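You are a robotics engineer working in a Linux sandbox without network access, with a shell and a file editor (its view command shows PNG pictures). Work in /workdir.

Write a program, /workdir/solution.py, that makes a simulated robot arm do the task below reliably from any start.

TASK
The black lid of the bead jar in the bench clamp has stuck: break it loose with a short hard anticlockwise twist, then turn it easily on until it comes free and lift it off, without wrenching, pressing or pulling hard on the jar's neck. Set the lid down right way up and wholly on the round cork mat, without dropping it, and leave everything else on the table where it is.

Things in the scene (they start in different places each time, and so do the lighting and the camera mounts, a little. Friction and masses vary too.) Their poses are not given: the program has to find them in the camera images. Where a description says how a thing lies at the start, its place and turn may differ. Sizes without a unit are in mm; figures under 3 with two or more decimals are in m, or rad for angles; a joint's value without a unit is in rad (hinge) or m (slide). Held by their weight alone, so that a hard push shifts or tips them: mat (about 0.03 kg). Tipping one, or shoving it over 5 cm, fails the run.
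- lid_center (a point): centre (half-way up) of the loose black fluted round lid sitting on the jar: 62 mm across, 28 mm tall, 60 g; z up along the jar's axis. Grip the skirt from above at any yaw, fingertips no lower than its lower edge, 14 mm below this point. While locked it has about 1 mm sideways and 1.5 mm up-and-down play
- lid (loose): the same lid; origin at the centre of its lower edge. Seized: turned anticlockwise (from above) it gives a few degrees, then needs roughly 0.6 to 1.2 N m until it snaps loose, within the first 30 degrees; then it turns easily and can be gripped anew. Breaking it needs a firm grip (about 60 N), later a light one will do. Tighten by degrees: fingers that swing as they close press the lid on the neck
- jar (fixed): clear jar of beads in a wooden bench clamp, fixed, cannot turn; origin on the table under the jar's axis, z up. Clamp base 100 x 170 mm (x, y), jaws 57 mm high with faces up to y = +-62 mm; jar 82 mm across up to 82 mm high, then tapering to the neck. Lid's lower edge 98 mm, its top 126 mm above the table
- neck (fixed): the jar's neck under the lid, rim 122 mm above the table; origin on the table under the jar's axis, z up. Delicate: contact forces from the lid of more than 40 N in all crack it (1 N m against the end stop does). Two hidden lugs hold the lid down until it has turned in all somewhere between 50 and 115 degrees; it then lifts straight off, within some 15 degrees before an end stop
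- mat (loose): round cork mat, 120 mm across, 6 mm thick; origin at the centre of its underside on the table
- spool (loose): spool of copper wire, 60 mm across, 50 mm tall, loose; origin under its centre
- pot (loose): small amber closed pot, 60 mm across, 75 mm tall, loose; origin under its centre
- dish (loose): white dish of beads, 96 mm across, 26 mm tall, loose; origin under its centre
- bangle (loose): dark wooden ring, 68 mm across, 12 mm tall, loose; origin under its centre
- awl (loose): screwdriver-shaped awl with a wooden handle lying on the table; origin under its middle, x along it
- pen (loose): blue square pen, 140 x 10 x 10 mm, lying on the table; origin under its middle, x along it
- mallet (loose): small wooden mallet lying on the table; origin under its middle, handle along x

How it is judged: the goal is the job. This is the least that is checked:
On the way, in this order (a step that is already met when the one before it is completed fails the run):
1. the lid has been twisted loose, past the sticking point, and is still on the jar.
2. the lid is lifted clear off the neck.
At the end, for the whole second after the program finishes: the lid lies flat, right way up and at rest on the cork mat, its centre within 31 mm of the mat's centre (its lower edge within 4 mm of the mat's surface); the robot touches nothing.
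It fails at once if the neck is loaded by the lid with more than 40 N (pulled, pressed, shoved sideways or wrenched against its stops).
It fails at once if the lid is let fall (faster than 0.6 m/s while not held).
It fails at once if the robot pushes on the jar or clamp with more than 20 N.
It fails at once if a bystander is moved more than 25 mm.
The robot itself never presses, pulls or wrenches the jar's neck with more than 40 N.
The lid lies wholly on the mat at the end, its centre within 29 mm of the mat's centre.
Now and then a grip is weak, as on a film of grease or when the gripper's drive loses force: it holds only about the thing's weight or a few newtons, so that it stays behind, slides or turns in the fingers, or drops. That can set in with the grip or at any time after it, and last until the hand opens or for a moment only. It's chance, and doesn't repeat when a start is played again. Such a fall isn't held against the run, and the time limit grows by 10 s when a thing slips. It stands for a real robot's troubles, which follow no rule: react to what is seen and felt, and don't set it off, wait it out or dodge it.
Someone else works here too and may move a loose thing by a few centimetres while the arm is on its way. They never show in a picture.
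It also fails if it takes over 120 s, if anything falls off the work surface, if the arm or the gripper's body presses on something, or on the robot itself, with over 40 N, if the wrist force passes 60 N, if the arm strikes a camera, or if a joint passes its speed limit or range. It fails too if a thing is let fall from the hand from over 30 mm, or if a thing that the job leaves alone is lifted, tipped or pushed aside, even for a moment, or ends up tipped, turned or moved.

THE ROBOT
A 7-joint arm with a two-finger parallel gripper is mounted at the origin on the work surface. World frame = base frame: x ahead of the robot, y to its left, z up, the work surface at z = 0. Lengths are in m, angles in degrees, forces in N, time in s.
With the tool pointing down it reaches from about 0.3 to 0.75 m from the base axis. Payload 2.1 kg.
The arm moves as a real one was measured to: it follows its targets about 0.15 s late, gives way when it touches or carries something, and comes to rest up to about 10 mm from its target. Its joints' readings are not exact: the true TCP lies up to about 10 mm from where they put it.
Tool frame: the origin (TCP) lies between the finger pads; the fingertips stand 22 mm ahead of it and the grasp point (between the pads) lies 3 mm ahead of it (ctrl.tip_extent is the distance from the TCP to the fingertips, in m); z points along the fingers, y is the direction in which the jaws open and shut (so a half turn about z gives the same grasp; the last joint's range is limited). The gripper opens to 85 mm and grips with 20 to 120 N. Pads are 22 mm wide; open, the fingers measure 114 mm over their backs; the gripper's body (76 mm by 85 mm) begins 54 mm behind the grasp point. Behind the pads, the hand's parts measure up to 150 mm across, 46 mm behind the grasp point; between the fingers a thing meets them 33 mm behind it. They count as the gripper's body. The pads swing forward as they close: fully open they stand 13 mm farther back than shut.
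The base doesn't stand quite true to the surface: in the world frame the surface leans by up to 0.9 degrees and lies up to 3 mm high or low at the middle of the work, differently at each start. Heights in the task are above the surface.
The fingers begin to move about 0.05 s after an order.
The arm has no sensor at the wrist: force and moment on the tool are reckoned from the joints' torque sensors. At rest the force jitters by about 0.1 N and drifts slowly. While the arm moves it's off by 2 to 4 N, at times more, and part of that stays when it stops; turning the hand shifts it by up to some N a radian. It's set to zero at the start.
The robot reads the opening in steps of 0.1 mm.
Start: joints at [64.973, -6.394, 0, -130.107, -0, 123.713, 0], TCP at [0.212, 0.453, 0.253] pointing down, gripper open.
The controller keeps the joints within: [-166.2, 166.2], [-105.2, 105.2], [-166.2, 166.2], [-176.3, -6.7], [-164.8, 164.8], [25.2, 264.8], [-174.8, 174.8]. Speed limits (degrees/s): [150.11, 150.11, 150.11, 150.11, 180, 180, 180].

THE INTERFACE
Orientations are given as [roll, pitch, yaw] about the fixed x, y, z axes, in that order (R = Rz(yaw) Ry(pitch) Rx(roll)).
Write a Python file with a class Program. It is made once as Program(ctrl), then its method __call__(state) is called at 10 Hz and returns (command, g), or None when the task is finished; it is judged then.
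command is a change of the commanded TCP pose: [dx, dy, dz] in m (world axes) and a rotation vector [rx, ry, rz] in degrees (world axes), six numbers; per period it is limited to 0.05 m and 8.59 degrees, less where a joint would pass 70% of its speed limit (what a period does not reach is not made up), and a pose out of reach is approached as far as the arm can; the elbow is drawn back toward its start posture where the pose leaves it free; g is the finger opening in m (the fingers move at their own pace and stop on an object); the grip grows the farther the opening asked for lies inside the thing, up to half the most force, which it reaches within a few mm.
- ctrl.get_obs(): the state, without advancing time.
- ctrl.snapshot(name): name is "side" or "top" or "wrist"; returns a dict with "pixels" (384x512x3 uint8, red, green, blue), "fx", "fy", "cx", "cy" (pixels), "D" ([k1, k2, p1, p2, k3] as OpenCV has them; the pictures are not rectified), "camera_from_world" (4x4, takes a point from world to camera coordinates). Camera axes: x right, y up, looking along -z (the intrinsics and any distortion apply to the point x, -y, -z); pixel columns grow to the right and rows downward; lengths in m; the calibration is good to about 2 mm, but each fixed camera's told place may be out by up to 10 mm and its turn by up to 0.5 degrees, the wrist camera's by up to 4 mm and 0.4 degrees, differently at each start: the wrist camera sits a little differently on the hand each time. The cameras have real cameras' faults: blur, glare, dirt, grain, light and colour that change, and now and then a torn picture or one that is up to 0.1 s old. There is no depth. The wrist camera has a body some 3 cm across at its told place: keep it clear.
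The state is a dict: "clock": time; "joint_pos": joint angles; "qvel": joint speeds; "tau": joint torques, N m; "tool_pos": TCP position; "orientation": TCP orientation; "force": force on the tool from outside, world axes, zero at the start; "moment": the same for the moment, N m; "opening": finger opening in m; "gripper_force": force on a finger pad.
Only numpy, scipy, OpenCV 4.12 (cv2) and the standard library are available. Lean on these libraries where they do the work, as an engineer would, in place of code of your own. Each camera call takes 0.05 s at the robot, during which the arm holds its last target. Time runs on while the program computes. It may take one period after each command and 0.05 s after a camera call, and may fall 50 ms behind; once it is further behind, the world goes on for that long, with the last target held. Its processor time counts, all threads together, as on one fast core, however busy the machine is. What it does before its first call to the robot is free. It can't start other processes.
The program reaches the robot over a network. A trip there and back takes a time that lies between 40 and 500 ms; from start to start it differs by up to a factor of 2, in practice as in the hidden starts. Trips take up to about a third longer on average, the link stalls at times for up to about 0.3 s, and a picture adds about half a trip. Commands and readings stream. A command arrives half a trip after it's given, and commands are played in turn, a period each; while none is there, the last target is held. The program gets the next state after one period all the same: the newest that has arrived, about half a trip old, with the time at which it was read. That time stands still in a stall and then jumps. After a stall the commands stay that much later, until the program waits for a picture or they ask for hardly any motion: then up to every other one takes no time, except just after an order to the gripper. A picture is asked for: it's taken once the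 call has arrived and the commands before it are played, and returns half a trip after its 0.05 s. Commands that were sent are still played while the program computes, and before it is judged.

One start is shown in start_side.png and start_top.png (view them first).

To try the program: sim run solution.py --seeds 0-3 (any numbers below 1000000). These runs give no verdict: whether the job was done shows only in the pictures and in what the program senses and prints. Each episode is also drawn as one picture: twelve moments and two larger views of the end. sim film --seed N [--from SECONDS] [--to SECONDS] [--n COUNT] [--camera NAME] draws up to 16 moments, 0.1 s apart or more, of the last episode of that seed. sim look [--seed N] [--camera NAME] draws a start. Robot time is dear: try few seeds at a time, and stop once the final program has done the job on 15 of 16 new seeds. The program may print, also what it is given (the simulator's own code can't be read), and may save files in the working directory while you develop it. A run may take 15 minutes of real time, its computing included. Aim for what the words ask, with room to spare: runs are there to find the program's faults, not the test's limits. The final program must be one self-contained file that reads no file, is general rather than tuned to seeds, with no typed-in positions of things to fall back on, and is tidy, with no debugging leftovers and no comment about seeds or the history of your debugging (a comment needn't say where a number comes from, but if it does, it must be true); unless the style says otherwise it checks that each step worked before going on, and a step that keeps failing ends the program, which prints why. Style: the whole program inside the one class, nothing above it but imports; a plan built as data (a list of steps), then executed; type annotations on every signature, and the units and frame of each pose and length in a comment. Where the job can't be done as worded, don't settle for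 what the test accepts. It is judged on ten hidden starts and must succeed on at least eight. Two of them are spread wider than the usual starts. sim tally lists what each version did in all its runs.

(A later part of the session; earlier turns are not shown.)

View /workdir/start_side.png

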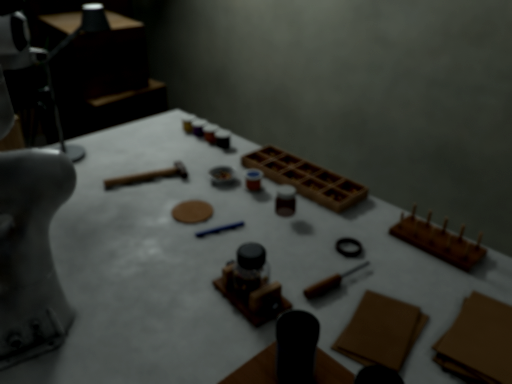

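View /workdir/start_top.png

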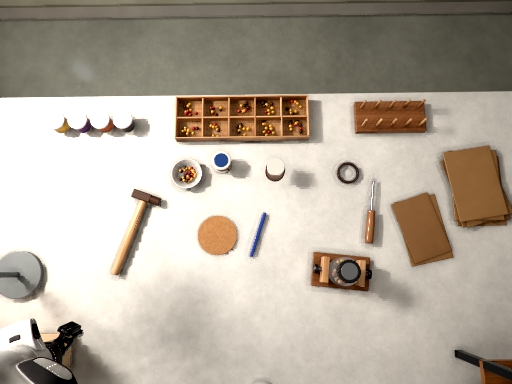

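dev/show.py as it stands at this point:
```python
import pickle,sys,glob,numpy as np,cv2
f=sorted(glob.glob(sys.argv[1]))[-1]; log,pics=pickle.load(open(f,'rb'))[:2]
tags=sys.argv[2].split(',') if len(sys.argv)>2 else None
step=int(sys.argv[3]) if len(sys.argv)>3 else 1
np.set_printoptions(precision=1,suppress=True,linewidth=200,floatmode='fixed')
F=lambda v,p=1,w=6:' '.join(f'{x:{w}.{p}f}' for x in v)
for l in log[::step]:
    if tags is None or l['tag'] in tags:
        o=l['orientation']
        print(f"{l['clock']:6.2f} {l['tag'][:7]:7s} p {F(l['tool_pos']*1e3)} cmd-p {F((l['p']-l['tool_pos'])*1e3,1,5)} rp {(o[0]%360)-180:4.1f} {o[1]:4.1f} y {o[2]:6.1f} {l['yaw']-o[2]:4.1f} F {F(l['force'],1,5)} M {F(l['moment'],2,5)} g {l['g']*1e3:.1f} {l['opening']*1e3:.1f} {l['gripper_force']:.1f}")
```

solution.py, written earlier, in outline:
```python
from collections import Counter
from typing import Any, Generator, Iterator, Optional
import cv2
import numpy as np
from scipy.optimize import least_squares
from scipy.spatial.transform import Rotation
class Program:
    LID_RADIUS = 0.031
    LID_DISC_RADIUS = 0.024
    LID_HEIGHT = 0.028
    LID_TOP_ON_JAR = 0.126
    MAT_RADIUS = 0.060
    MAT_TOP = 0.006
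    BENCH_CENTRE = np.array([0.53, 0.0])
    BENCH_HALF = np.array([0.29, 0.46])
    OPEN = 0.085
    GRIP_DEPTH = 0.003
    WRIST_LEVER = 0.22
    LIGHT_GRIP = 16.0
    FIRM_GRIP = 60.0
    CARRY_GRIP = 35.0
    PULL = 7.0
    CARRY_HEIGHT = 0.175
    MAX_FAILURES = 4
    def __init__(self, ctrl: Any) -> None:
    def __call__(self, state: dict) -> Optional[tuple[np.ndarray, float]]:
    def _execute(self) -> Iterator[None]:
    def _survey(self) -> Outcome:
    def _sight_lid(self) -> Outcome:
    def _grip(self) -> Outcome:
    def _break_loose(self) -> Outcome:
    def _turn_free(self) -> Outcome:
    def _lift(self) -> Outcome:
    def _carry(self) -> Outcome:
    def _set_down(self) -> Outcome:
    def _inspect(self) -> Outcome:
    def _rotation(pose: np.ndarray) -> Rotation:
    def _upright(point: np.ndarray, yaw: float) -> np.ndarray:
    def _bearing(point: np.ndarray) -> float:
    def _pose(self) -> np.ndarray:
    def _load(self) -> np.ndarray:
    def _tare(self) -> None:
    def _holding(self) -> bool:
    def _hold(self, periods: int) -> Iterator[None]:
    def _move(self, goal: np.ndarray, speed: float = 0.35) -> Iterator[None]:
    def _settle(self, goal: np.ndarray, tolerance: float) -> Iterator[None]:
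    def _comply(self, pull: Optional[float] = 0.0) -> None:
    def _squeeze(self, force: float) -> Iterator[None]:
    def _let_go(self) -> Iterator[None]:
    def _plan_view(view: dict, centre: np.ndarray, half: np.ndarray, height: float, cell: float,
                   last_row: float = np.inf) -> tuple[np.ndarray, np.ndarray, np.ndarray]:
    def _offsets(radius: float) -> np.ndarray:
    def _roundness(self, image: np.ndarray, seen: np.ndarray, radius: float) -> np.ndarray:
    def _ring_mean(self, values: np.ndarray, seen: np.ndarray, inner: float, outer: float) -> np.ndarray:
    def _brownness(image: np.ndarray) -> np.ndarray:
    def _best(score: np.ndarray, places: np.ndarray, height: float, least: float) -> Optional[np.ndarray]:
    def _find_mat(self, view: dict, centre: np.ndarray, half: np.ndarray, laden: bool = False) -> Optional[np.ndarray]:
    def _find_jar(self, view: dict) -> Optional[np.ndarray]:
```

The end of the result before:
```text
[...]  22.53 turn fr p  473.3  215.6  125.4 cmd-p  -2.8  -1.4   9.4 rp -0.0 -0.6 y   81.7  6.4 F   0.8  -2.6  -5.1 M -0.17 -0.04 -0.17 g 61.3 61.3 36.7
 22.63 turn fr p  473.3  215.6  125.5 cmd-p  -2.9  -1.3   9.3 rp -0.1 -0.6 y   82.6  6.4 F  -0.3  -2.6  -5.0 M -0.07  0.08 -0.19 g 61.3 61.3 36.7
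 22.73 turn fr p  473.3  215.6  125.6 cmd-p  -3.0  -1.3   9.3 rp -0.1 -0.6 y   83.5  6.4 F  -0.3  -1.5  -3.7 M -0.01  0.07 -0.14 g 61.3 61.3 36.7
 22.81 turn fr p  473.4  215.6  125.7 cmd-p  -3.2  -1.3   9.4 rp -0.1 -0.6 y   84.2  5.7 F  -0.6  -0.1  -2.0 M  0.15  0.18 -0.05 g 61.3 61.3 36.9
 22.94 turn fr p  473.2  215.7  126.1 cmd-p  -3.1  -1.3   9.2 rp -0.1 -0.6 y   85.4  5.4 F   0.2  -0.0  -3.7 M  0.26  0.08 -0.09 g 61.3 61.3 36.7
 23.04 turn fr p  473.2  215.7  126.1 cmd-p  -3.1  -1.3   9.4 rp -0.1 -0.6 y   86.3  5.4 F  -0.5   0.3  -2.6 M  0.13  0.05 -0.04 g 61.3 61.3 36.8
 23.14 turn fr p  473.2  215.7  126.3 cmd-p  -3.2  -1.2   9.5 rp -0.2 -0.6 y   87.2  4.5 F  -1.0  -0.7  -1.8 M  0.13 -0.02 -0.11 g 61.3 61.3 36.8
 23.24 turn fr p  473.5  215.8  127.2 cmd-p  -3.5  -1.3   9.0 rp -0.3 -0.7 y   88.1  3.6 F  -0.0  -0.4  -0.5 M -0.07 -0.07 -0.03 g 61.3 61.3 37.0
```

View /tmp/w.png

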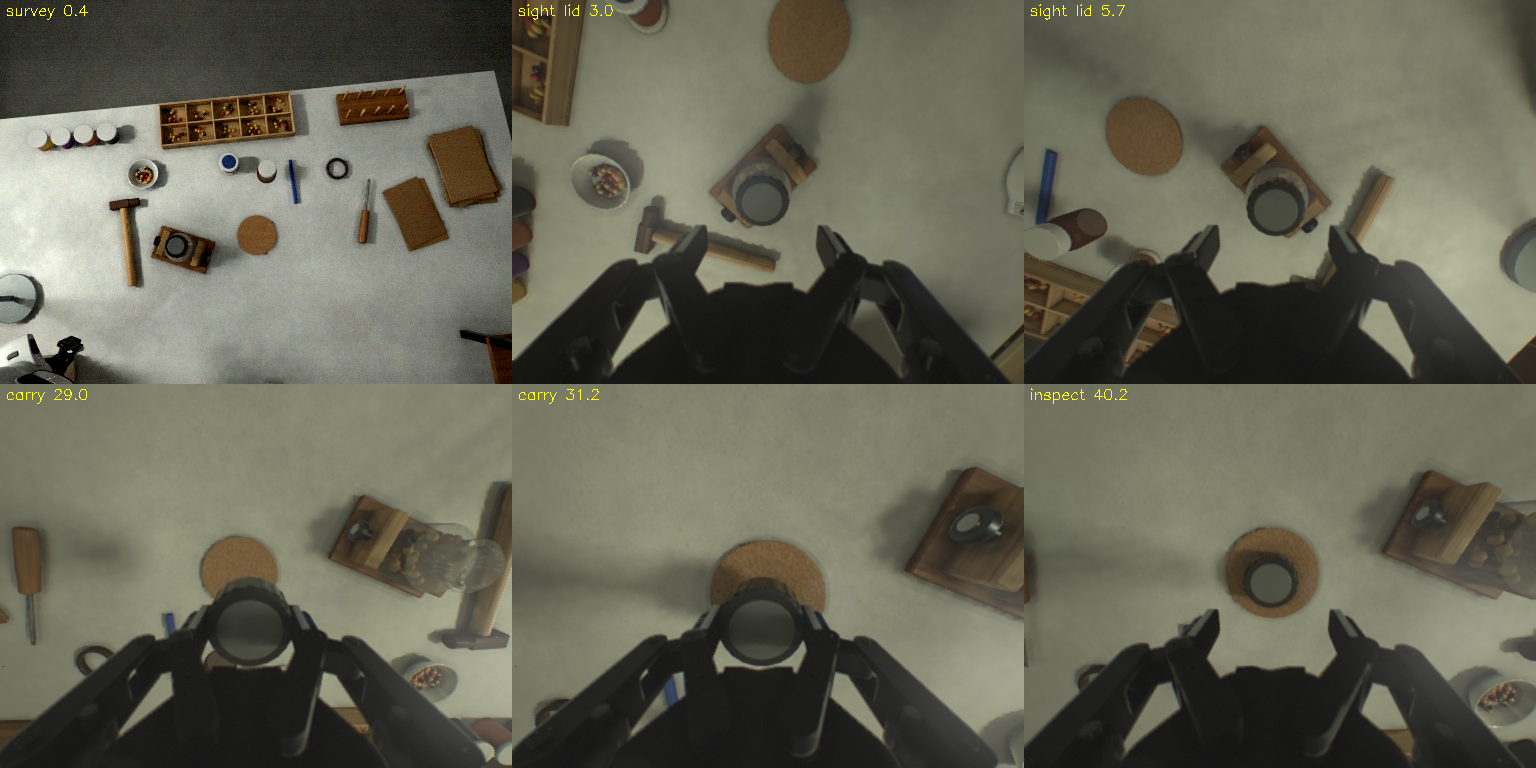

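```bash
cd /workdir; python3 dev/show.py 'data/r_*' 'set down' | cut -c1-170; python3 - <<'E'
import pickle,glob,numpy as np
from solution import Program
P=Program.__new__(Program)
log,pics=pickle.load(open(glob.glob('data/p1*')[0],'rb'))
for p in pics:
    if p['name']=='wrist': print(p['tag'],P._measure_lid(p,np.array([.53,-.09,.126])),p['s']['tool_pos'])
log,pics=pickle.load(open(sorted(glob.glob('data/r_*'))[-1],'rb'))
for p in pics:
    if p['name']=='wrist':
        g=p['s']['tool_pos'] if p['tag']=='carry' else p['lid']
        print(p['tag'],P._measure_lid(p,g),p['s']['tool_pos'])
E
```

```text
 30.60 set dow p  505.3  -23.7   65.0 cmd-p   7.2   1.2  -0.0 rp -1.0  1.0 y   -1.0  0.4 F  -1.8  -1.8  -1.0 M  0.09 -0.14 -0.13 g 60.0 61.8 22.2
 31.27 set dow p  507.3  -23.1   65.3 cmd-p   5.2   0.6  -0.3 rp -0.8  0.9 y   -1.1  0.5 F  -1.1  -2.1  -1.0 M  0.16 -0.10 -0.07 g 60.0 61.8 22.2
 31.38 set dow p  507.3  -23.1   65.3 cmd-p   5.2   0.6  -0.3 rp -0.8  0.9 y   -1.0  0.5 F  -1.0  -2.1  -1.0 M  0.16 -0.09 -0.06 g 60.0 61.8 22.2
 31.48 set dow p  507.3  -23.1   65.3 cmd-p   5.2   0.6  -0.3 rp -0.8  0.9 y   -1.0  0.5 F  -1.0  -2.0  -1.1 M  0.17 -0.10 -0.06 g 60.0 61.8 22.2
 31.58 set dow p  507.3  -23.0   65.3 cmd-p   5.2   0.5  -0.3 rp -0.8  0.9 y   -1.0  0.5 F  -1.0  -2.0  -1.1 M  0.16 -0.09 -0.05 g 60.0 61.8 22.2
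 31.68 set dow p  507.3  -23.0   65.2 cmd-p   5.2   0.5  -0.2 rp -0.7  0.9 y   -1.1  0.5 F  -1.2  -1.9  -0.6 M  0.13 -0.10 -0.08 g 60.0 61.8 22.2
 31.76 set dow p  507.2  -22.9   65.2 cmd-p   5.6   0.7  -0.6 rp -0.7  0.9 y   -1.1  0.5 F  -1.2  -1.8  -0.7 M  0.12 -0.11 -0.08 g 60.0 61.8 22.2
 31.88 set dow p  507.2  -22.8   65.2 cmd-p   5.9   1.0  -1.0 rp -0.7  0.9 y   -1.1  0.5 F  -1.0  -1.3  -1.1 M  0.12 -0.10 -0.07 g 60.0 61.8 22.2
 31.98 set dow p  507.2  -22.7   65.2 cmd-p   6.3   1.3  -1.3 rp -0.6  0.9 y   -1.1  0.5 F  -1.3  -1.5  -1.1 M  0.13 -0.11 -0.09 g 60.0 61.8 22.2
 32.08 set dow p  507.2  -22.6   65.1 cmd-p   6.6   1.5  -1.7 rp -0.6  0.9 y   -1.1  0.5 F  -1.5  -1.4  -1.4 M  0.15 -0.11 -0.10 g 60.0 61.8 22.2
 32.17 set dow p  507.2  -22.6   65.1 cmd-p   7.0   1.7  -2.0 rp -0.6  0.9 y   -1.1  0.5 F  -1.3  -1.4  -1.3 M  0.14 -0.11 -0.09 g 60.0 61.8 22.2
 32.27 set dow p  507.3  -22.4   65.1 cmd-p   7.2   1.8  -2.4 rp -0.5  0.9 y   -1.1  0.5 F  -1.2  -1.0  -1.2 M  0.12 -0.10 -0.09 g 60.0 61.8 22.2
 32.38 set dow p  507.7  -22.1   65.2 cmd-p   7.1   1.7  -2.9 rp -0.5  0.8 y   -1.1  0.5 F  -1.1  -1.8  -1.3 M  0.17 -0.10 -0.07 g 60.0 61.8 22.2
 32.48 set dow p  508.0  -21.8   65.3 cmd-p   7.0   1.7  -3.4 rp -0.4  0.7 y   -1.1  0.5 F  -2.9  -2.1  -0.9 M  0.15 -0.17 -0.21 g 60.0 61.8 22.2
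 32.58 set dow p  508.5  -21.6   65.4 cmd-p   6.7   1.6  -3.8 rp -0.4  0.6 y   -1.1  0.5 F  -3.2  -2.5  -0.7 M  0.13 -0.17 -0.21 g 60.0 61.8 22.2
 32.67 set dow p  508.8  -21.4   65.2 cmd-p   6.5   1.6  -4.1 rp -0.4  0.5 y   -1.1  0.5 F  -2.9  -2.4  -0.9 M  0.15 -0.16 -0.20 g 60.0 61.8 22.2
 32.78 set dow p  509.2  -21.2   64.8 cmd-p   6.2   1.5  -3.9 rp -0.3  0.4 y   -1.0  0.5 F  -2.5  -2.2  -0.4 M  0.10 -0.14 -0.17 g 60.0 61.8 22.2
 32.88 set dow p  509.6  -21.0   64.3 cmd-p   5.9   1.4  -4.7 rp -0.3  0.4 y   -1.0  0.5 F  -2.1  -1.5  -0.2 M  0.05 -0.12 -0.13 g 60.0 61.8 22.2
 32.98 set dow p  509.9  -20.9   63.9 cmd-p   5.6   1.3  -5.5 rp -0.3  0.3 y   -1.0  0.5 F  -2.5  -1.6  -0.0 M  0.04 -0.12 -0.17 g 60.0 61.8 22.2
 33.08 set dow p  510.2  -20.7   63.5 cmd-p   5.2   1.1  -6.3 rp -0.2  0.2 y   -1.0  0.5 F  -2.3  -1.7   0.6 M  0.01 -0.12 -0.16 g 60.0 61.8 22.2
 33.18 set dow p  510.4  -20.6   63.1 cmd-p   5.0   1.0  -7.1 rp -0.2  0.2 y   -1.0  0.5 F  -3.0  -1.9  -0.0 M  0.05 -0.15 -0.21 g 60.0 61.8 22.2
 33.28 set dow p  510.7  -20.5   62.7 cmd-p   4.8   0.9  -7.9 rp -0.2  0.1 y   -1.0  0.5 F  -3.1  -2.2   0.1 M  0.07 -0.16 -0.22 g 60.0 61.8 22.2
 33.38 set dow p  510.7  -20.4   62.1 cmd-p   4.7   0.8  -8.4 rp -0.2  0.1 y   -1.0  0.5 F  -2.9  -2.2  -0.1 M  0.08 -0.14 -0.20 g 60.0 61.8 22.2
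 33.48 set dow p  510.7  -20.4   61.0 cmd-p   4.7   0.8  -8.5 rp -0.2  0.1 y   -1.0  0.5 F  -2.4  -1.6  -1.0 M  0.12 -0.12 -0.17 g 60.0 61.8 22.2
 33.58 set dow p  510.6  -20.4   59.6 cmd-p   4.8   0.8  -8.4 rp -0.1  0.1 y   -1.0  0.5 F  -2.7  -1.2   0.4 M -0.01 -0.13 -0.19 g 60.0 61.8 22.2
 33.67 set dow p  510.5  -20.4   58.3 cmd-p   4.9   0.7  -8.3 rp -0.1  0.1 y   -1.0  0.5 F  -1.8  -2.6   0.2 M  0.07 -0.09 -0.10 g 60.0 61.8 22.2
 33.78 set dow p  510.5  -20.3   57.0 cmd-p   4.9   0.7  -8.1 rp -0.1  0.1 y   -1.0  0.5 F  -1.2  -1.6   1.0 M -0.03 -0.06 -0.07 g 60.0 61.8 22.2
 33.88 set dow p  510.5  -20.3   55.9 cmd-p   4.9   0.7  -8.3 rp -0.1  0.1 y   -1.0  0.5 F  -1.5  -2.4   0.3 M  0.06 -0.08 -0.09 g 60.0 61.8 22.2
 33.97 set dow p  510.4  -20.3   54.9 cmd-p   5.0   0.6  -8.4 rp -0.1  0.1 y   -1.1  0.5 F  -0.8  -3.0  -0.8 M  0.17 -0.06 -0.03 g 60.0 61.8 22.2
 34.08 set dow p  510.4  -20.2   53.5 cmd-p   5.0   0.6  -8.3 rp -0.1  0.1 y   -1.1  0.5 F   0.2  -2.0  -0.6 M  0.10 -0.02  0.04 g 60.0 61.8 22.2
 34.17 set dow p  510.4  -20.2   52.4 cmd-p   5.1   0.6  -8.4 rp -0.1  0.1 y   -1.1  0.5 F  -0.5  -2.6  -1.5 M  0.19 -0.05 -0.02 g 60.0 61.8 22.2
 34.27 set dow p  510.3  -20.2   51.2 cmd-p   5.1   0.6  -8.4 rp -0.1  0.1 y   -1.1  0.5 F  -0.1  -2.6  -1.2 M  0.17 -0.04  0.02 g 60.0 61.8 22.2
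 34.38 set dow p  510.2  -20.2   50.0 cmd-p   5.2   0.5  -8.4 rp -0.1  0.1 y   -1.1  0.5 F  -0.5  -1.5  -0.9 M  0.11 -0.05 -0.04 g 60.0 61.8 22.2
 34.47 set dow p  510.2  -20.1   48.9 cmd-p   5.2   0.5  -8.5 rp -0.1  0.1 y   -1.1  0.5 F   0.3  -2.2  -1.3 M  0.15 -0.02  0.05 g 60.0 61.8 22.2
 34.58 set dow p  510.1  -20.1   47.5 cmd-p   5.3   0.5  -8.3 rp -0.0  0.1 y   -1.1  0.5 F  -0.5  -1.7  -1.3 M  0.13 -0.06 -0.03 g 60.0 61.8 22.2
 34.66 set dow p  510.1  -20.1   46.7 cmd-p   5.3   0.5  -8.6 rp -0.0  0.1 y   -1.1  0.5 F  -1.5  -1.2  -1.1 M  0.10 -0.09 -0.11 g 60.0 61.8 22.2
 34.77 set dow p  510.0  -20.1   45.3 cmd-p   5.4   0.4  -8.5 rp -0.0  0.1 y   -1.1  0.5 F  -2.1  -1.8  -1.3 M  0.15 -0.12 -0.13 g 60.0 61.8 22.2
 34.88 set dow p  509.9  -20.0   44.2 cmd-p   5.5   0.4  -8.6 rp -0.0  0.1 y   -1.1  0.5 F  -1.5  -2.8  -0.8 M  0.16 -0.09 -0.08 g 60.0 61.8 22.2
 34.98 set dow p  509.9  -20.0   43.0 cmd-p   5.5   0.4  -8.6 rp -0.0  0.1 y   -1.1  0.5 F  -2.2  -2.0  -0.5 M  0.10 -0.12 -0.15 g 60.0 61.8 22.2
 35.08 set dow p  509.8  -20.0   41.9 cmd-p   5.6   0.4  -8.6 rp -0.0  0.1 y   -1.1  0.5 F  -1.6  -2.3  -0.5 M  0.10 -0.10 -0.10 g 60.0 61.8 22.2
 35.18 set dow p  509.7  -20.0   40.7 cmd-p   5.7   0.4  -8.6 rp -0.0  0.1 y   -1.1  0.5 F  -1.6  -1.6  -0.8 M  0.11 -0.09 -0.12 g 60.0 61.8 22.2
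 35.28 set dow p  509.6  -20.0   39.5 cmd-p   5.8   0.3  -8.6 rp  0.0  0.1 y   -1.1  0.5 F  -0.4  -1.8  -0.2 M  0.07 -0.03 -0.02 g 60.0 61.8 22.2
 35.38 set dow p  509.6  -19.9   38.3 cmd-p   5.9   0.3  -8.6 rp  0.0  0.1 y   -1.1  0.5 F  -0.2  -2.6  -1.4 M  0.18 -0.05  0.01 g 60.0 61.8 22.2
 35.48 set dow p  509.5  -19.9   37.2 cmd-p   5.9   0.3  -8.7 rp  0.0  0.0 y   -1.1  0.5 F  -1.0  -2.2  -0.5 M  0.11 -0.07 -0.05 g 60.0 61.8 22.2
 35.58 set dow p  509.4  -19.9   35.9 cmd-p   6.0   0.3  -8.7 rp  0.0  0.0 y   -1.1  0.5 F  -0.4  -2.3  -1.3 M  0.16 -0.05  0.00 g 60.0 61.8 22.2
 35.67 set dow p  509.3  -19.9   34.8 cmd-p   6.1   0.3  -8.8 rp  0.0  0.0 y   -1.1  0.5 F   1.1  -1.6  -0.9 M  0.11  0.01  0.10 g 60.0 61.8 22.2
 35.78 set dow p  509.2  -19.9   33.6 cmd-p   6.2   0.3  -8.7 rp  0.0  0.0 y   -1.1  0.5 F   0.8  -1.0  -0.0 M  0.02  0.01  0.06 g 60.0 61.8 22.2
 35.88 set dow p  509.1  -19.9   32.4 cmd-p   6.3   0.2  -8.7 rp  0.0  0.0 y   -1.1  0.5 F   0.6  -1.7  -0.7 M  0.08  0.00  0.06 g 60.0 61.8 22.2
 35.98 set dow p  509.0  -19.8   31.2 cmd-p   6.4   0.2  -8.8 rp  0.0  0.0 y   -1.1  0.5 F   0.7  -1.2  -0.7 M  0.07 -0.00  0.06 g 60.0 61.8 22.2
 36.08 set dow p  508.9  -19.8   30.1 cmd-p   6.5   0.2  -8.9 rp  0.1  0.0 y   -1.1  0.5 F  -0.1  -1.1  -0.7 M  0.08 -0.03 -0.00 g 60.0 61.8 22.2
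 36.17 set dow p  508.9  -19.8   29.0 cmd-p   6.5   0.2  -9.0 rp  0.1  0.0 y   -1.1  0.5 F  -2.1  -0.2   2.0 M  0.06  0.07 -0.09 g 60.0 61.8 22.4
 36.28 set dow p  509.0  -19.8   28.9 cmd-p   6.4   0.2 -10.1 rp  0.1 -0.0 y   -1.1  0.5 F  -2.2  -0.5   1.9 M  0.02  0.11 -0.11 g 60.0 61.8 22.5
 36.38 set dow p  509.0  -19.8   28.8 cmd-p   6.4   0.2 -11.2 rp  0.1 -0.0 y   -1.1  0.5 F  -2.8  -0.7   2.3 M  0.04  0.07 -0.15 g 60.0 61.8 22.5
 36.48 set dow p  509.2  -19.8   28.4 cmd-p   6.3   0.2 -11.9 rp  0.1 -0.1 y   -1.1  0.5 F  -2.8  -1.2   3.0 M  0.02 -0.01 -0.15 g 60.0 61.8 22.9
 36.58 set dow p  509.3  -19.8   27.4 cmd-p   6.1   0.2 -12.2 rp  0.1 -0.1 y   -1.1  0.5 F  -1.7  -2.1   2.5 M  0.08 -0.03 -0.07 g 60.0 61.9 22.3
 36.68 set dow p  509.4  -19.8   26.1 cmd-p   6.0   0.1 -12.1 rp  0.1 -0.2 y   -1.1  0.5 F  -2.0  -1.8   3.3 M  0.00 -0.05 -0.12 g 60.0 61.9 22.2
 36.77 set dow p  509.6  -19.7   24.9 cmd-p   5.7   0.1 -10.2 rp  0.1 -0.2 y   -1.1  0.5 F  -2.0  -1.4   8.2 M -0.06  0.30 -0.03 g 60.0 62.0 22.6
 36.86 set dow p  510.1  -19.8   25.0 cmd-p   5.1   0.1  -9.9 rp  0.1 -0.3 y   -1.1  0.5 F  -0.9  -1.4   5.0 M -0.05  0.08 -0.03 g 60.0 62.0 21.4
 36.98 set dow p  510.4  -19.9   24.9 cmd-p   4.7   0.1  -9.3 rp  0.1 -0.3 y   -1.1  0.5 F  -1.1  -1.8   6.3 M -0.06  0.13 -0.04 g 60.0 62.0 21.7
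 37.08 set dow p  510.6  -19.9   24.9 cmd-p   4.4   0.1  -8.7 rp  0.1 -0.4 y   -1.1  0.6 F  -1.4  -1.5   7.3 M -0.11  0.18 -0.04 g 60.0 62.0 22.1
 37.17 set dow p  510.8  -19.9   24.9 cmd-p   4.0   0.1  -7.9 rp  0.1 -0.4 y   -1.1  0.6 F  -1.1  -1.2   8.4 M -0.11  0.20 -0.01 g 60.0 62.0 22.6
 37.28 set dow p  511.0  -19.9   24.9 cmd-p   3.8   0.0  -7.3 rp  0.1 -0.5 y   -1.1  0.6 F  -1.0  -0.6   7.8 M -0.13  0.19 -0.03 g 60.0 62.0 22.4
 37.38 set dow p  511.0  -19.9   24.9 cmd-p   3.8   0.0  -7.3 rp  0.1 -0.5 y   -1.1  0.6 F  -0.9  -0.6   7.7 M -0.14  0.18 -0.03 g 60.0 62.0 22.4
 37.47 set dow p  511.0  -20.0   24.9 cmd-p   3.8   0.0  -7.3 rp  0.1 -0.5 y   -1.1  0.6 F  -0.9  -0.5   7.4 M -0.15  0.17 -0.03 g 61.7 62.0 22.3
 37.58 set dow p  511.0  -20.0   24.9 cmd-p   3.7   0.0  -7.3 rp  0.1 -0.5 y   -1.2  0.6 F  -0.8  -0.6   7.3 M -0.15  0.15 -0.02 g 63.3 62.0 22.2
 37.59 set dow p  511.0  -20.0   24.9 cmd-p   3.7   0.0  -7.3 rp  0.1 -0.5 y   -1.2  0.6 F  -0.7  -0.7   7.3 M -0.15  0.16 -0.03 g 65.0 62.0 22.2
 37.59 set dow p  511.0  -20.0   24.9 cmd-p   3.7   0.0  -7.3 rp  0.1 -0.5 y   -1.2  0.6 F  -0.7  -0.7   7.3 M -0.15  0.16 -0.03 g 85.0 62.0 22.2
 37.88 set dow p  511.1  -20.0   24.9 cmd-p   3.7   0.1  -7.4 rp  0.1 -0.5 y   -1.2  0.6 F  -0.5  -0.7   6.8 M -0.14  0.13 -0.01 g 85.0 62.0 22.0
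 37.98 set dow p  511.0  -20.0   24.9 cmd-p   3.7   0.1  -7.3 rp  0.1 -0.5 y   -1.2  0.6 F  -0.3  -0.5   1.8 M  0.04 -0.06 -0.03 g 85.0 62.9 0.2
 38.08 set dow p  511.0  -19.8   24.5 cmd-p   3.8  -0.1  -7.0 rp  0.1 -0.5 y   -1.2  0.6 F   0.5  -0.7   1.4 M  0.10 -0.10  0.02 g 85.0 64.4 0.2
 38.17 set dow p  510.9  -19.7   24.2 cmd-p   3.9  -0.2  -5.1 rp  0.2 -0.4 y   -1.1  0.6 F  -0.0  -1.4   1.3 M  0.12 -0.18 -0.03 g 85.0 65.6 0.4
 38.27 set dow p  509.9  -19.8   22.6 cmd-p   4.8  -0.1   0.8 rp  0.2 -0.3 y   -1.2  0.6 F  -0.5  -2.3   1.4 M  0.02 -0.03 -0.02 g 85.0 77.5 0.0
 38.35 set dow p  508.9  -19.9   20.8 cmd-p   5.8  -0.0   9.2 rp  0.2 -0.1 y   -1.2  0.6 F  -1.1  -1.1   0.4 M  0.03 -0.05 -0.07 g 85.0 84.9 0.0
 38.48 set dow p  508.6  -19.9   19.6 cmd-p   6.2   0.0  17.9 rp  0.2 -0.0 y   -1.2  0.6 F  -1.5  -2.1   0.8 M  0.03 -0.06 -0.09 g 85.0 85.0 0.0
 38.58 set dow p  508.8  -19.9   19.8 cmd-p   5.9  -0.1  25.5 rp  0.2 -0.1 y   -1.2  0.6 F  -1.3  -1.7   0.8 M  0.04 -0.06 -0.08 g 85.0 85.0 0.0
 38.68 set dow p  509.2  -19.8   20.0 cmd-p   5.5  -0.1  31.7 rp  0.2 -0.1 y   -1.2  0.6 F  -1.4  -1.1   0.7 M  0.01 -0.06 -0.10 g 85.0 85.0 0.0
 38.77 set dow p  510.1  -19.8   20.5 cmd-p   4.7  -0.1  35.6 rp  0.2 -0.2 y   -1.2  0.6 F  -1.2  -0.3   0.3 M  0.00 -0.04 -0.08 g 85.0 85.0 0.0
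 38.88 set dow p  512.6  -19.9   21.9 cmd-p   2.2   0.0  35.7 rp  0.2 -0.4 y   -1.2  0.6 F  -1.6  -1.1   0.1 M  0.05 -0.07 -0.12 g 85.0 85.0 0.0
h1 [ 0.54048334 -0.09170439  0.12436948] [ 0.51871115 -0.07030827  0.21616087]
h2 [ 0.53434117 -0.09651987  0.1269075 ] [ 0.51865317 -0.07064684  0.21611593]
h3 [ 0.53309971 -0.0954289   0.12739031] [ 0.5311312  -0.09169963  0.18445559]
down [ 0.53340742 -0.09347616  0.1294192 ] [ 0.52848902 -0.09148575  0.13070906]
grip [ 0.532114   -0.09426907  0.1293127 ] [ 0.53319281 -0.09122309  0.13256833]
sight lid [0.47156561 0.21839864 0.12312202] [0.47341429 0.21451917 0.2113364 ]
sight lid [0.47916768 0.21716582 0.12587033] [0.47505031 0.21389372 0.19301963]
carry [ 0.5043134  -0.00194231  0.17610925] [ 0.50025914 -0.00329488  0.17026338]
carry [ 0.51229911 -0.02190286  0.06955718] [ 0.50726438 -0.02315022  0.06527437]
inspect [ 0.51566924 -0.02097467  0.03169326] [ 0.51101575 -0.01794817  0.11253124]
```

```bash
cd /workdir; python3 dev/show.py 'data/r_*' 'lift,carry' | cut -c1-170 | sed -n '18,50p'; cat > dev/prof.py <<'E'
import pickle,glob,numpy as np,cv2,sys
sys.path.insert(0,'/workdir')
from solution import Program
P=Program.__new__(Program)
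def prof(p,g):
    lid=P._measure_lid(p,g)
    if lid is None: return
    cell=.0001;reach=400
    im,_,_=P._plan_view(p,lid[:2],np.full(2,reach*cell),lid[2],cell)
    pol=cv2.warpPolar(im.mean(2),(reach,360),(reach,reach),reach,cv2.INTER_LINEAR)
    eye=np.linalg.inv(p['camera_from_world'])[:3,3]; a=int(np.degrees(np.arctan2(*(lid-eye)[1::-1])))
    far=pol[(np.arange(-50,50)+a)%360].mean(0); g=np.gradient(cv2.GaussianBlur(far[None],(0,0),3)[0])
    print(p['tag'],'range %.0f'%((eye-lid)[2]*1e3),'z %.1f'%(lid[2]*1e3),'inner',(200+g[200:270].argmin())/10,'outer',(270+g[270:350].argmax())/10, far[200:350:10].round())
log,pics=pickle.load(open(glob.glob('data/p1*')[0],'rb'))
for p in pics:
    if p['name']=='wrist': prof(p,np.array([.53,-.09,.126]))
log,pics=pickle.load(open(sorted(glob.glob('data/r_*'))[-1],'rb'))
for p in pics:
    if p['name']=='wrist': prof(p,p['s']['tool_pos'] if p['tag']=='carry' else p['lid'])
E
python3 dev/prof.py
```

```text
 25.02 lift    p  474.7  216.3  145.5 cmd-p  -6.7  -2.8  13.2 rp -1.4 -1.1 y   90.9  0.8 F   0.8  -1.4  -2.0 M  0.01  0.15 -0.11 g 61.3 61.3 37.0
 25.06 lift    p  474.6  216.2  146.0 cmd-p  -6.8  -2.8  14.1 rp -1.4 -1.1 y   90.9  0.8 F   0.5  -0.9  -2.5 M -0.03  0.19 -0.05 g 61.3 61.3 37.0
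 25.23 lift    p  474.4  216.1  147.7 cmd-p  -6.6  -2.7  13.9 rp -1.4 -1.1 y   90.9  0.8 F   1.1  -0.4  -2.7 M -0.04  0.22 -0.02 g 61.3 61.3 37.0
 25.33 lift    p  474.2  216.0  148.5 cmd-p  -6.6  -2.6  13.2 rp -1.4 -1.1 y   90.9  0.8 F   1.0  -0.2  -3.5 M -0.04  0.28 -0.00 g 61.3 61.3 37.0
 25.43 lift    p  474.1  216.0  149.6 cmd-p  -6.6  -2.6  13.5 rp -1.4 -1.1 y   90.9  0.7 F   0.1   0.3  -2.6 M -0.07  0.17  0.04 g 61.3 61.3 37.0
 25.53 lift    p  473.9  215.9  151.3 cmd-p  -6.5  -2.5  13.3 rp -1.4 -1.1 y   90.9  0.7 F  -0.2  -1.0  -0.8 M -0.04  0.02 -0.07 g 61.3 61.3 37.0
 25.64 lift    p  473.7  215.8  153.2 cmd-p  -6.3  -2.4  12.9 rp -1.4 -1.1 y   90.9  0.7 F  -0.3  -0.7  -1.0 M -0.05  0.04 -0.05 g 61.3 61.3 37.0
 25.73 carry   p  473.5  215.7  154.7 cmd-p  -6.1  -2.3  12.8 rp -1.4 -1.1 y   90.9  0.7 F  -0.3  -0.5  -1.9 M -0.04  0.11 -0.04 g 60.0 61.3 37.0
 25.82 carry   p  473.3  215.6  155.7 cmd-p  -5.9  -2.2  14.8 rp -1.4 -1.1 y   90.9  0.7 F   1.1  -0.5  -1.5 M -0.04  0.15 -0.03 g 60.0 61.3 37.0
 25.93 carry   p  473.1  215.6  156.5 cmd-p  -5.7  -2.1  17.2 rp -1.4 -1.1 y   90.9  0.7 F   1.5  -0.7  -1.2 M -0.04  0.13 -0.04 g 60.0 61.3 37.0
 26.03 carry   p  473.0  215.5  157.3 cmd-p  -5.6  -2.1  17.7 rp -1.4 -1.1 y   90.9  0.7 F   1.8  -0.4  -1.0 M -0.05  0.12 -0.01 g 60.0 61.3 37.0
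 26.13 carry   p  472.8  215.4  158.6 cmd-p  -5.3  -3.3  16.4 rp -1.4 -1.1 y   91.0  0.2 F   1.9  -1.5  -1.5 M -0.01  0.17 -0.10 g 60.0 61.0 53.1
 26.24 carry   p  472.6  215.3  160.3 cmd-p  -4.5  -7.3  14.7 rp -1.4 -1.1 y   91.0 -1.5 F   0.6  -1.4  -1.6 M -0.00  0.12 -0.11 g 60.0 60.9 54.3
 26.34 carry   p  472.4  215.2  162.2 cmd-p  -3.4 -13.7  12.8 rp -1.5 -1.1 y   91.0 -4.3 F  -0.5  -1.5  -2.6 M  0.01  0.14 -0.11 g 60.0 60.9 54.3
 26.42 carry   p  472.2  215.1  164.2 cmd-p  -2.0 -22.6  10.8 rp -1.5 -1.1 y   91.0 -8.1 F  -0.2  -0.9  -2.6 M -0.03  0.16 -0.07 g 60.0 61.7 28.0
 26.54 carry   p  472.0  215.1  167.9 cmd-p  -0.2 -33.6   7.1 rp -1.5 -1.1 y   91.0 -12.8 F  -0.7  -3.0  -2.5 M  0.08  0.15 -0.24 g 60.0 61.8 22.2
 26.63 carry   p  471.8  214.9  169.6 cmd-p   1.8 -46.5   5.4 rp -1.5 -1.1 y   91.0 -18.3 F  -1.2  -3.2  -2.0 M  0.09  0.11 -0.26 g 60.0 61.8 22.2
 26.73 carry   p  471.9  213.5  169.9 cmd-p   3.7 -59.7   5.1 rp -1.5 -1.1 y   90.8 -24.3 F  -0.8  -2.8  -1.8 M  0.12  0.11 -0.25 g 60.0 61.8 22.2
 26.84 carry   p  473.5  208.6  169.7 cmd-p   4.3 -70.6   5.3 rp -1.3 -1.0 y   89.5 -29.7 F  -1.1  -0.1   1.6 M -0.04 -0.18 -0.04 g 60.0 61.8 22.2
 26.94 carry   p  476.0  200.9  169.4 cmd-p   4.1 -79.6   5.6 rp -1.2 -1.0 y   86.9 -34.2 F  -0.1   1.6  -0.2 M -0.08 -0.02  0.10 g 60.0 61.8 22.2
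 27.02 carry   p  477.9  193.3  169.0 cmd-p   4.5 -89.1   6.0 rp -1.1 -1.0 y   84.3 -38.7 F   0.3  -0.6  -2.0 M  0.02  0.12 -0.06 g 60.0 61.8 22.2
 27.13 carry   p  480.5  179.3  168.6 cmd-p   4.3 -92.1   6.4 rp -0.9 -0.9 y   79.1 -40.8 F   1.0  -0.4  -1.6 M  0.02  0.11 -0.02 g 60.0 61.8 22.2
 27.23 carry   p  482.5  165.3  168.6 cmd-p   4.6 -94.8   6.4 rp -0.7 -0.9 y   73.8 -42.5 F   0.6  -1.0  -1.8 M  0.04  0.12 -0.07 g 60.0 61.8 22.2
 27.33 carry   p  484.5  149.9  168.9 cmd-p   4.7 -95.2   6.1 rp -0.6 -0.9 y   67.7 -43.1 F  -0.8  -0.5  -1.7 M  0.04  0.05 -0.06 g 60.0 61.8 22.2
 27.41 carry   p  486.1  137.6  169.1 cmd-p   5.2 -97.6   5.9 rp -0.5 -0.9 y   62.9 -44.4 F  -0.2  -2.9   1.1 M  0.01 -0.10 -0.20 g 60.0 61.8 22.2
 27.52 carry   p  488.6  117.7  169.3 cmd-p   4.5 -90.7   5.7 rp -0.4 -0.9 y   54.8 -41.9 F   0.4  -0.9  -1.7 M  0.06  0.10 -0.03 g 60.0 61.8 22.2
 27.64 carry   p  491.1   97.5  169.4 cmd-p   3.5 -81.7   5.6 rp -0.2 -0.9 y   46.5 -38.3 F   0.6  -0.2   0.0 M -0.08  0.00  0.03 g 60.0 61.8 22.2
 27.74 carry   p  493.2   80.5  169.4 cmd-p   2.6 -73.6   5.6 rp -0.1 -0.9 y   39.4 -34.9 F  -0.5   0.5  -1.6 M  0.01  0.04 -0.01 g 60.0 61.8 22.2
 27.83 carry   p  495.1   65.5  169.5 cmd-p   1.7 -65.1   5.5 rp  0.0 -0.9 y   33.0 -31.3 F  -2.4  -3.3  -1.5 M  0.15 -0.06 -0.27 g 60.0 61.8 22.2
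 27.93 carry   p  496.8   50.0  169.4 cmd-p   0.5 -53.7   5.6 rp  0.1 -0.8 y   26.3 -26.3 F  -0.8   0.1  -1.7 M  0.03 -0.01 -0.05 g 60.0 61.8 22.2
 28.04 carry   p  498.1   34.9  169.4 cmd-p  -0.6 -39.9   5.6 rp  0.2 -0.8 y   19.7 -20.3 F  -0.8  -1.1  -2.5 M  0.13  0.00 -0.08 g 60.0 61.8 22.2
 28.14 carry   p  498.8   22.9  169.4 cmd-p  -1.3 -27.9   5.6 rp  0.2 -0.8 y   14.2 -14.8 F   0.0   0.4   0.0 M -0.11 -0.02  0.00 g 60.0 61.8 22.2
 28.24 carry   p  499.1   12.9  169.4 cmd-p  -1.6 -17.9   5.6 rp  0.3 -0.8 y    9.6 -10.2 F  -1.0  -1.5  -1.0 M  0.04 -0.04 -0.08 g 60.0 61.8 22.2
h1 range 214 z 124.4 inner 23.9 outer 30.4 [ 66.  67.  68.  66.  60.  54.  50.  50.  52.  58.  74.  95. 108. 112.
 113.]
h2 range 210 z 126.9 inner 24.0 outer 30.6 [59. 59. 58. 54. 46. 37. 32. 30. 30. 35. 48. 67. 81. 90. 98.]
h3 range 178 z 127.4 inner 24.0 outer 30.5 [58. 58. 58. 54. 45. 35. 30. 30. 30. 32. 44. 63. 74. 78. 84.]
down range 123 z 129.4 inner 24.1 outer 30.0 [ 51.  52.  52.  50.  40.  29.  25.  25.  26.  34.  68. 102. 112. 112.
 112.]
grip range 124 z 129.3 inner 24.0 outer 30.0 [ 50.  51.  51.  49.  39.  28.  25.  25.  25.  35.  70. 104. 114. 115.
 114.]
sight lid range 211 z 123.1 inner 24.0 outer 30.4 [ 75.  75.  74.  71.  63.  55.  51.  50.  50.  55.  70.  90. 103. 108.
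 109.]
sight lid range 190 z 125.9 inner 24.0 outer 30.4 [ 70.  70.  70.  66.  56.  46.  42.  41.  41.  46.  65.  94. 111. 116.
 118.]
carry range 115 z 176.1 inner 24.2 outer 30.2 [71. 71. 71. 69. 59. 46. 42. 42. 42. 46. 64. 88. 92. 81. 69.]
carry range 118 z 69.6 inner 24.0 outer 30.0 [ 68.  69.  69.  68.  57.  45.  42.  42.  42.  50.  88. 124. 126. 110.
  90.]
inspect range 204 z 31.7 inner 24.0 outer 30.7 [74. 74. 73. 68. 58. 48. 43. 41. 41. 43. 50. 62. 71. 74. 76.]
```

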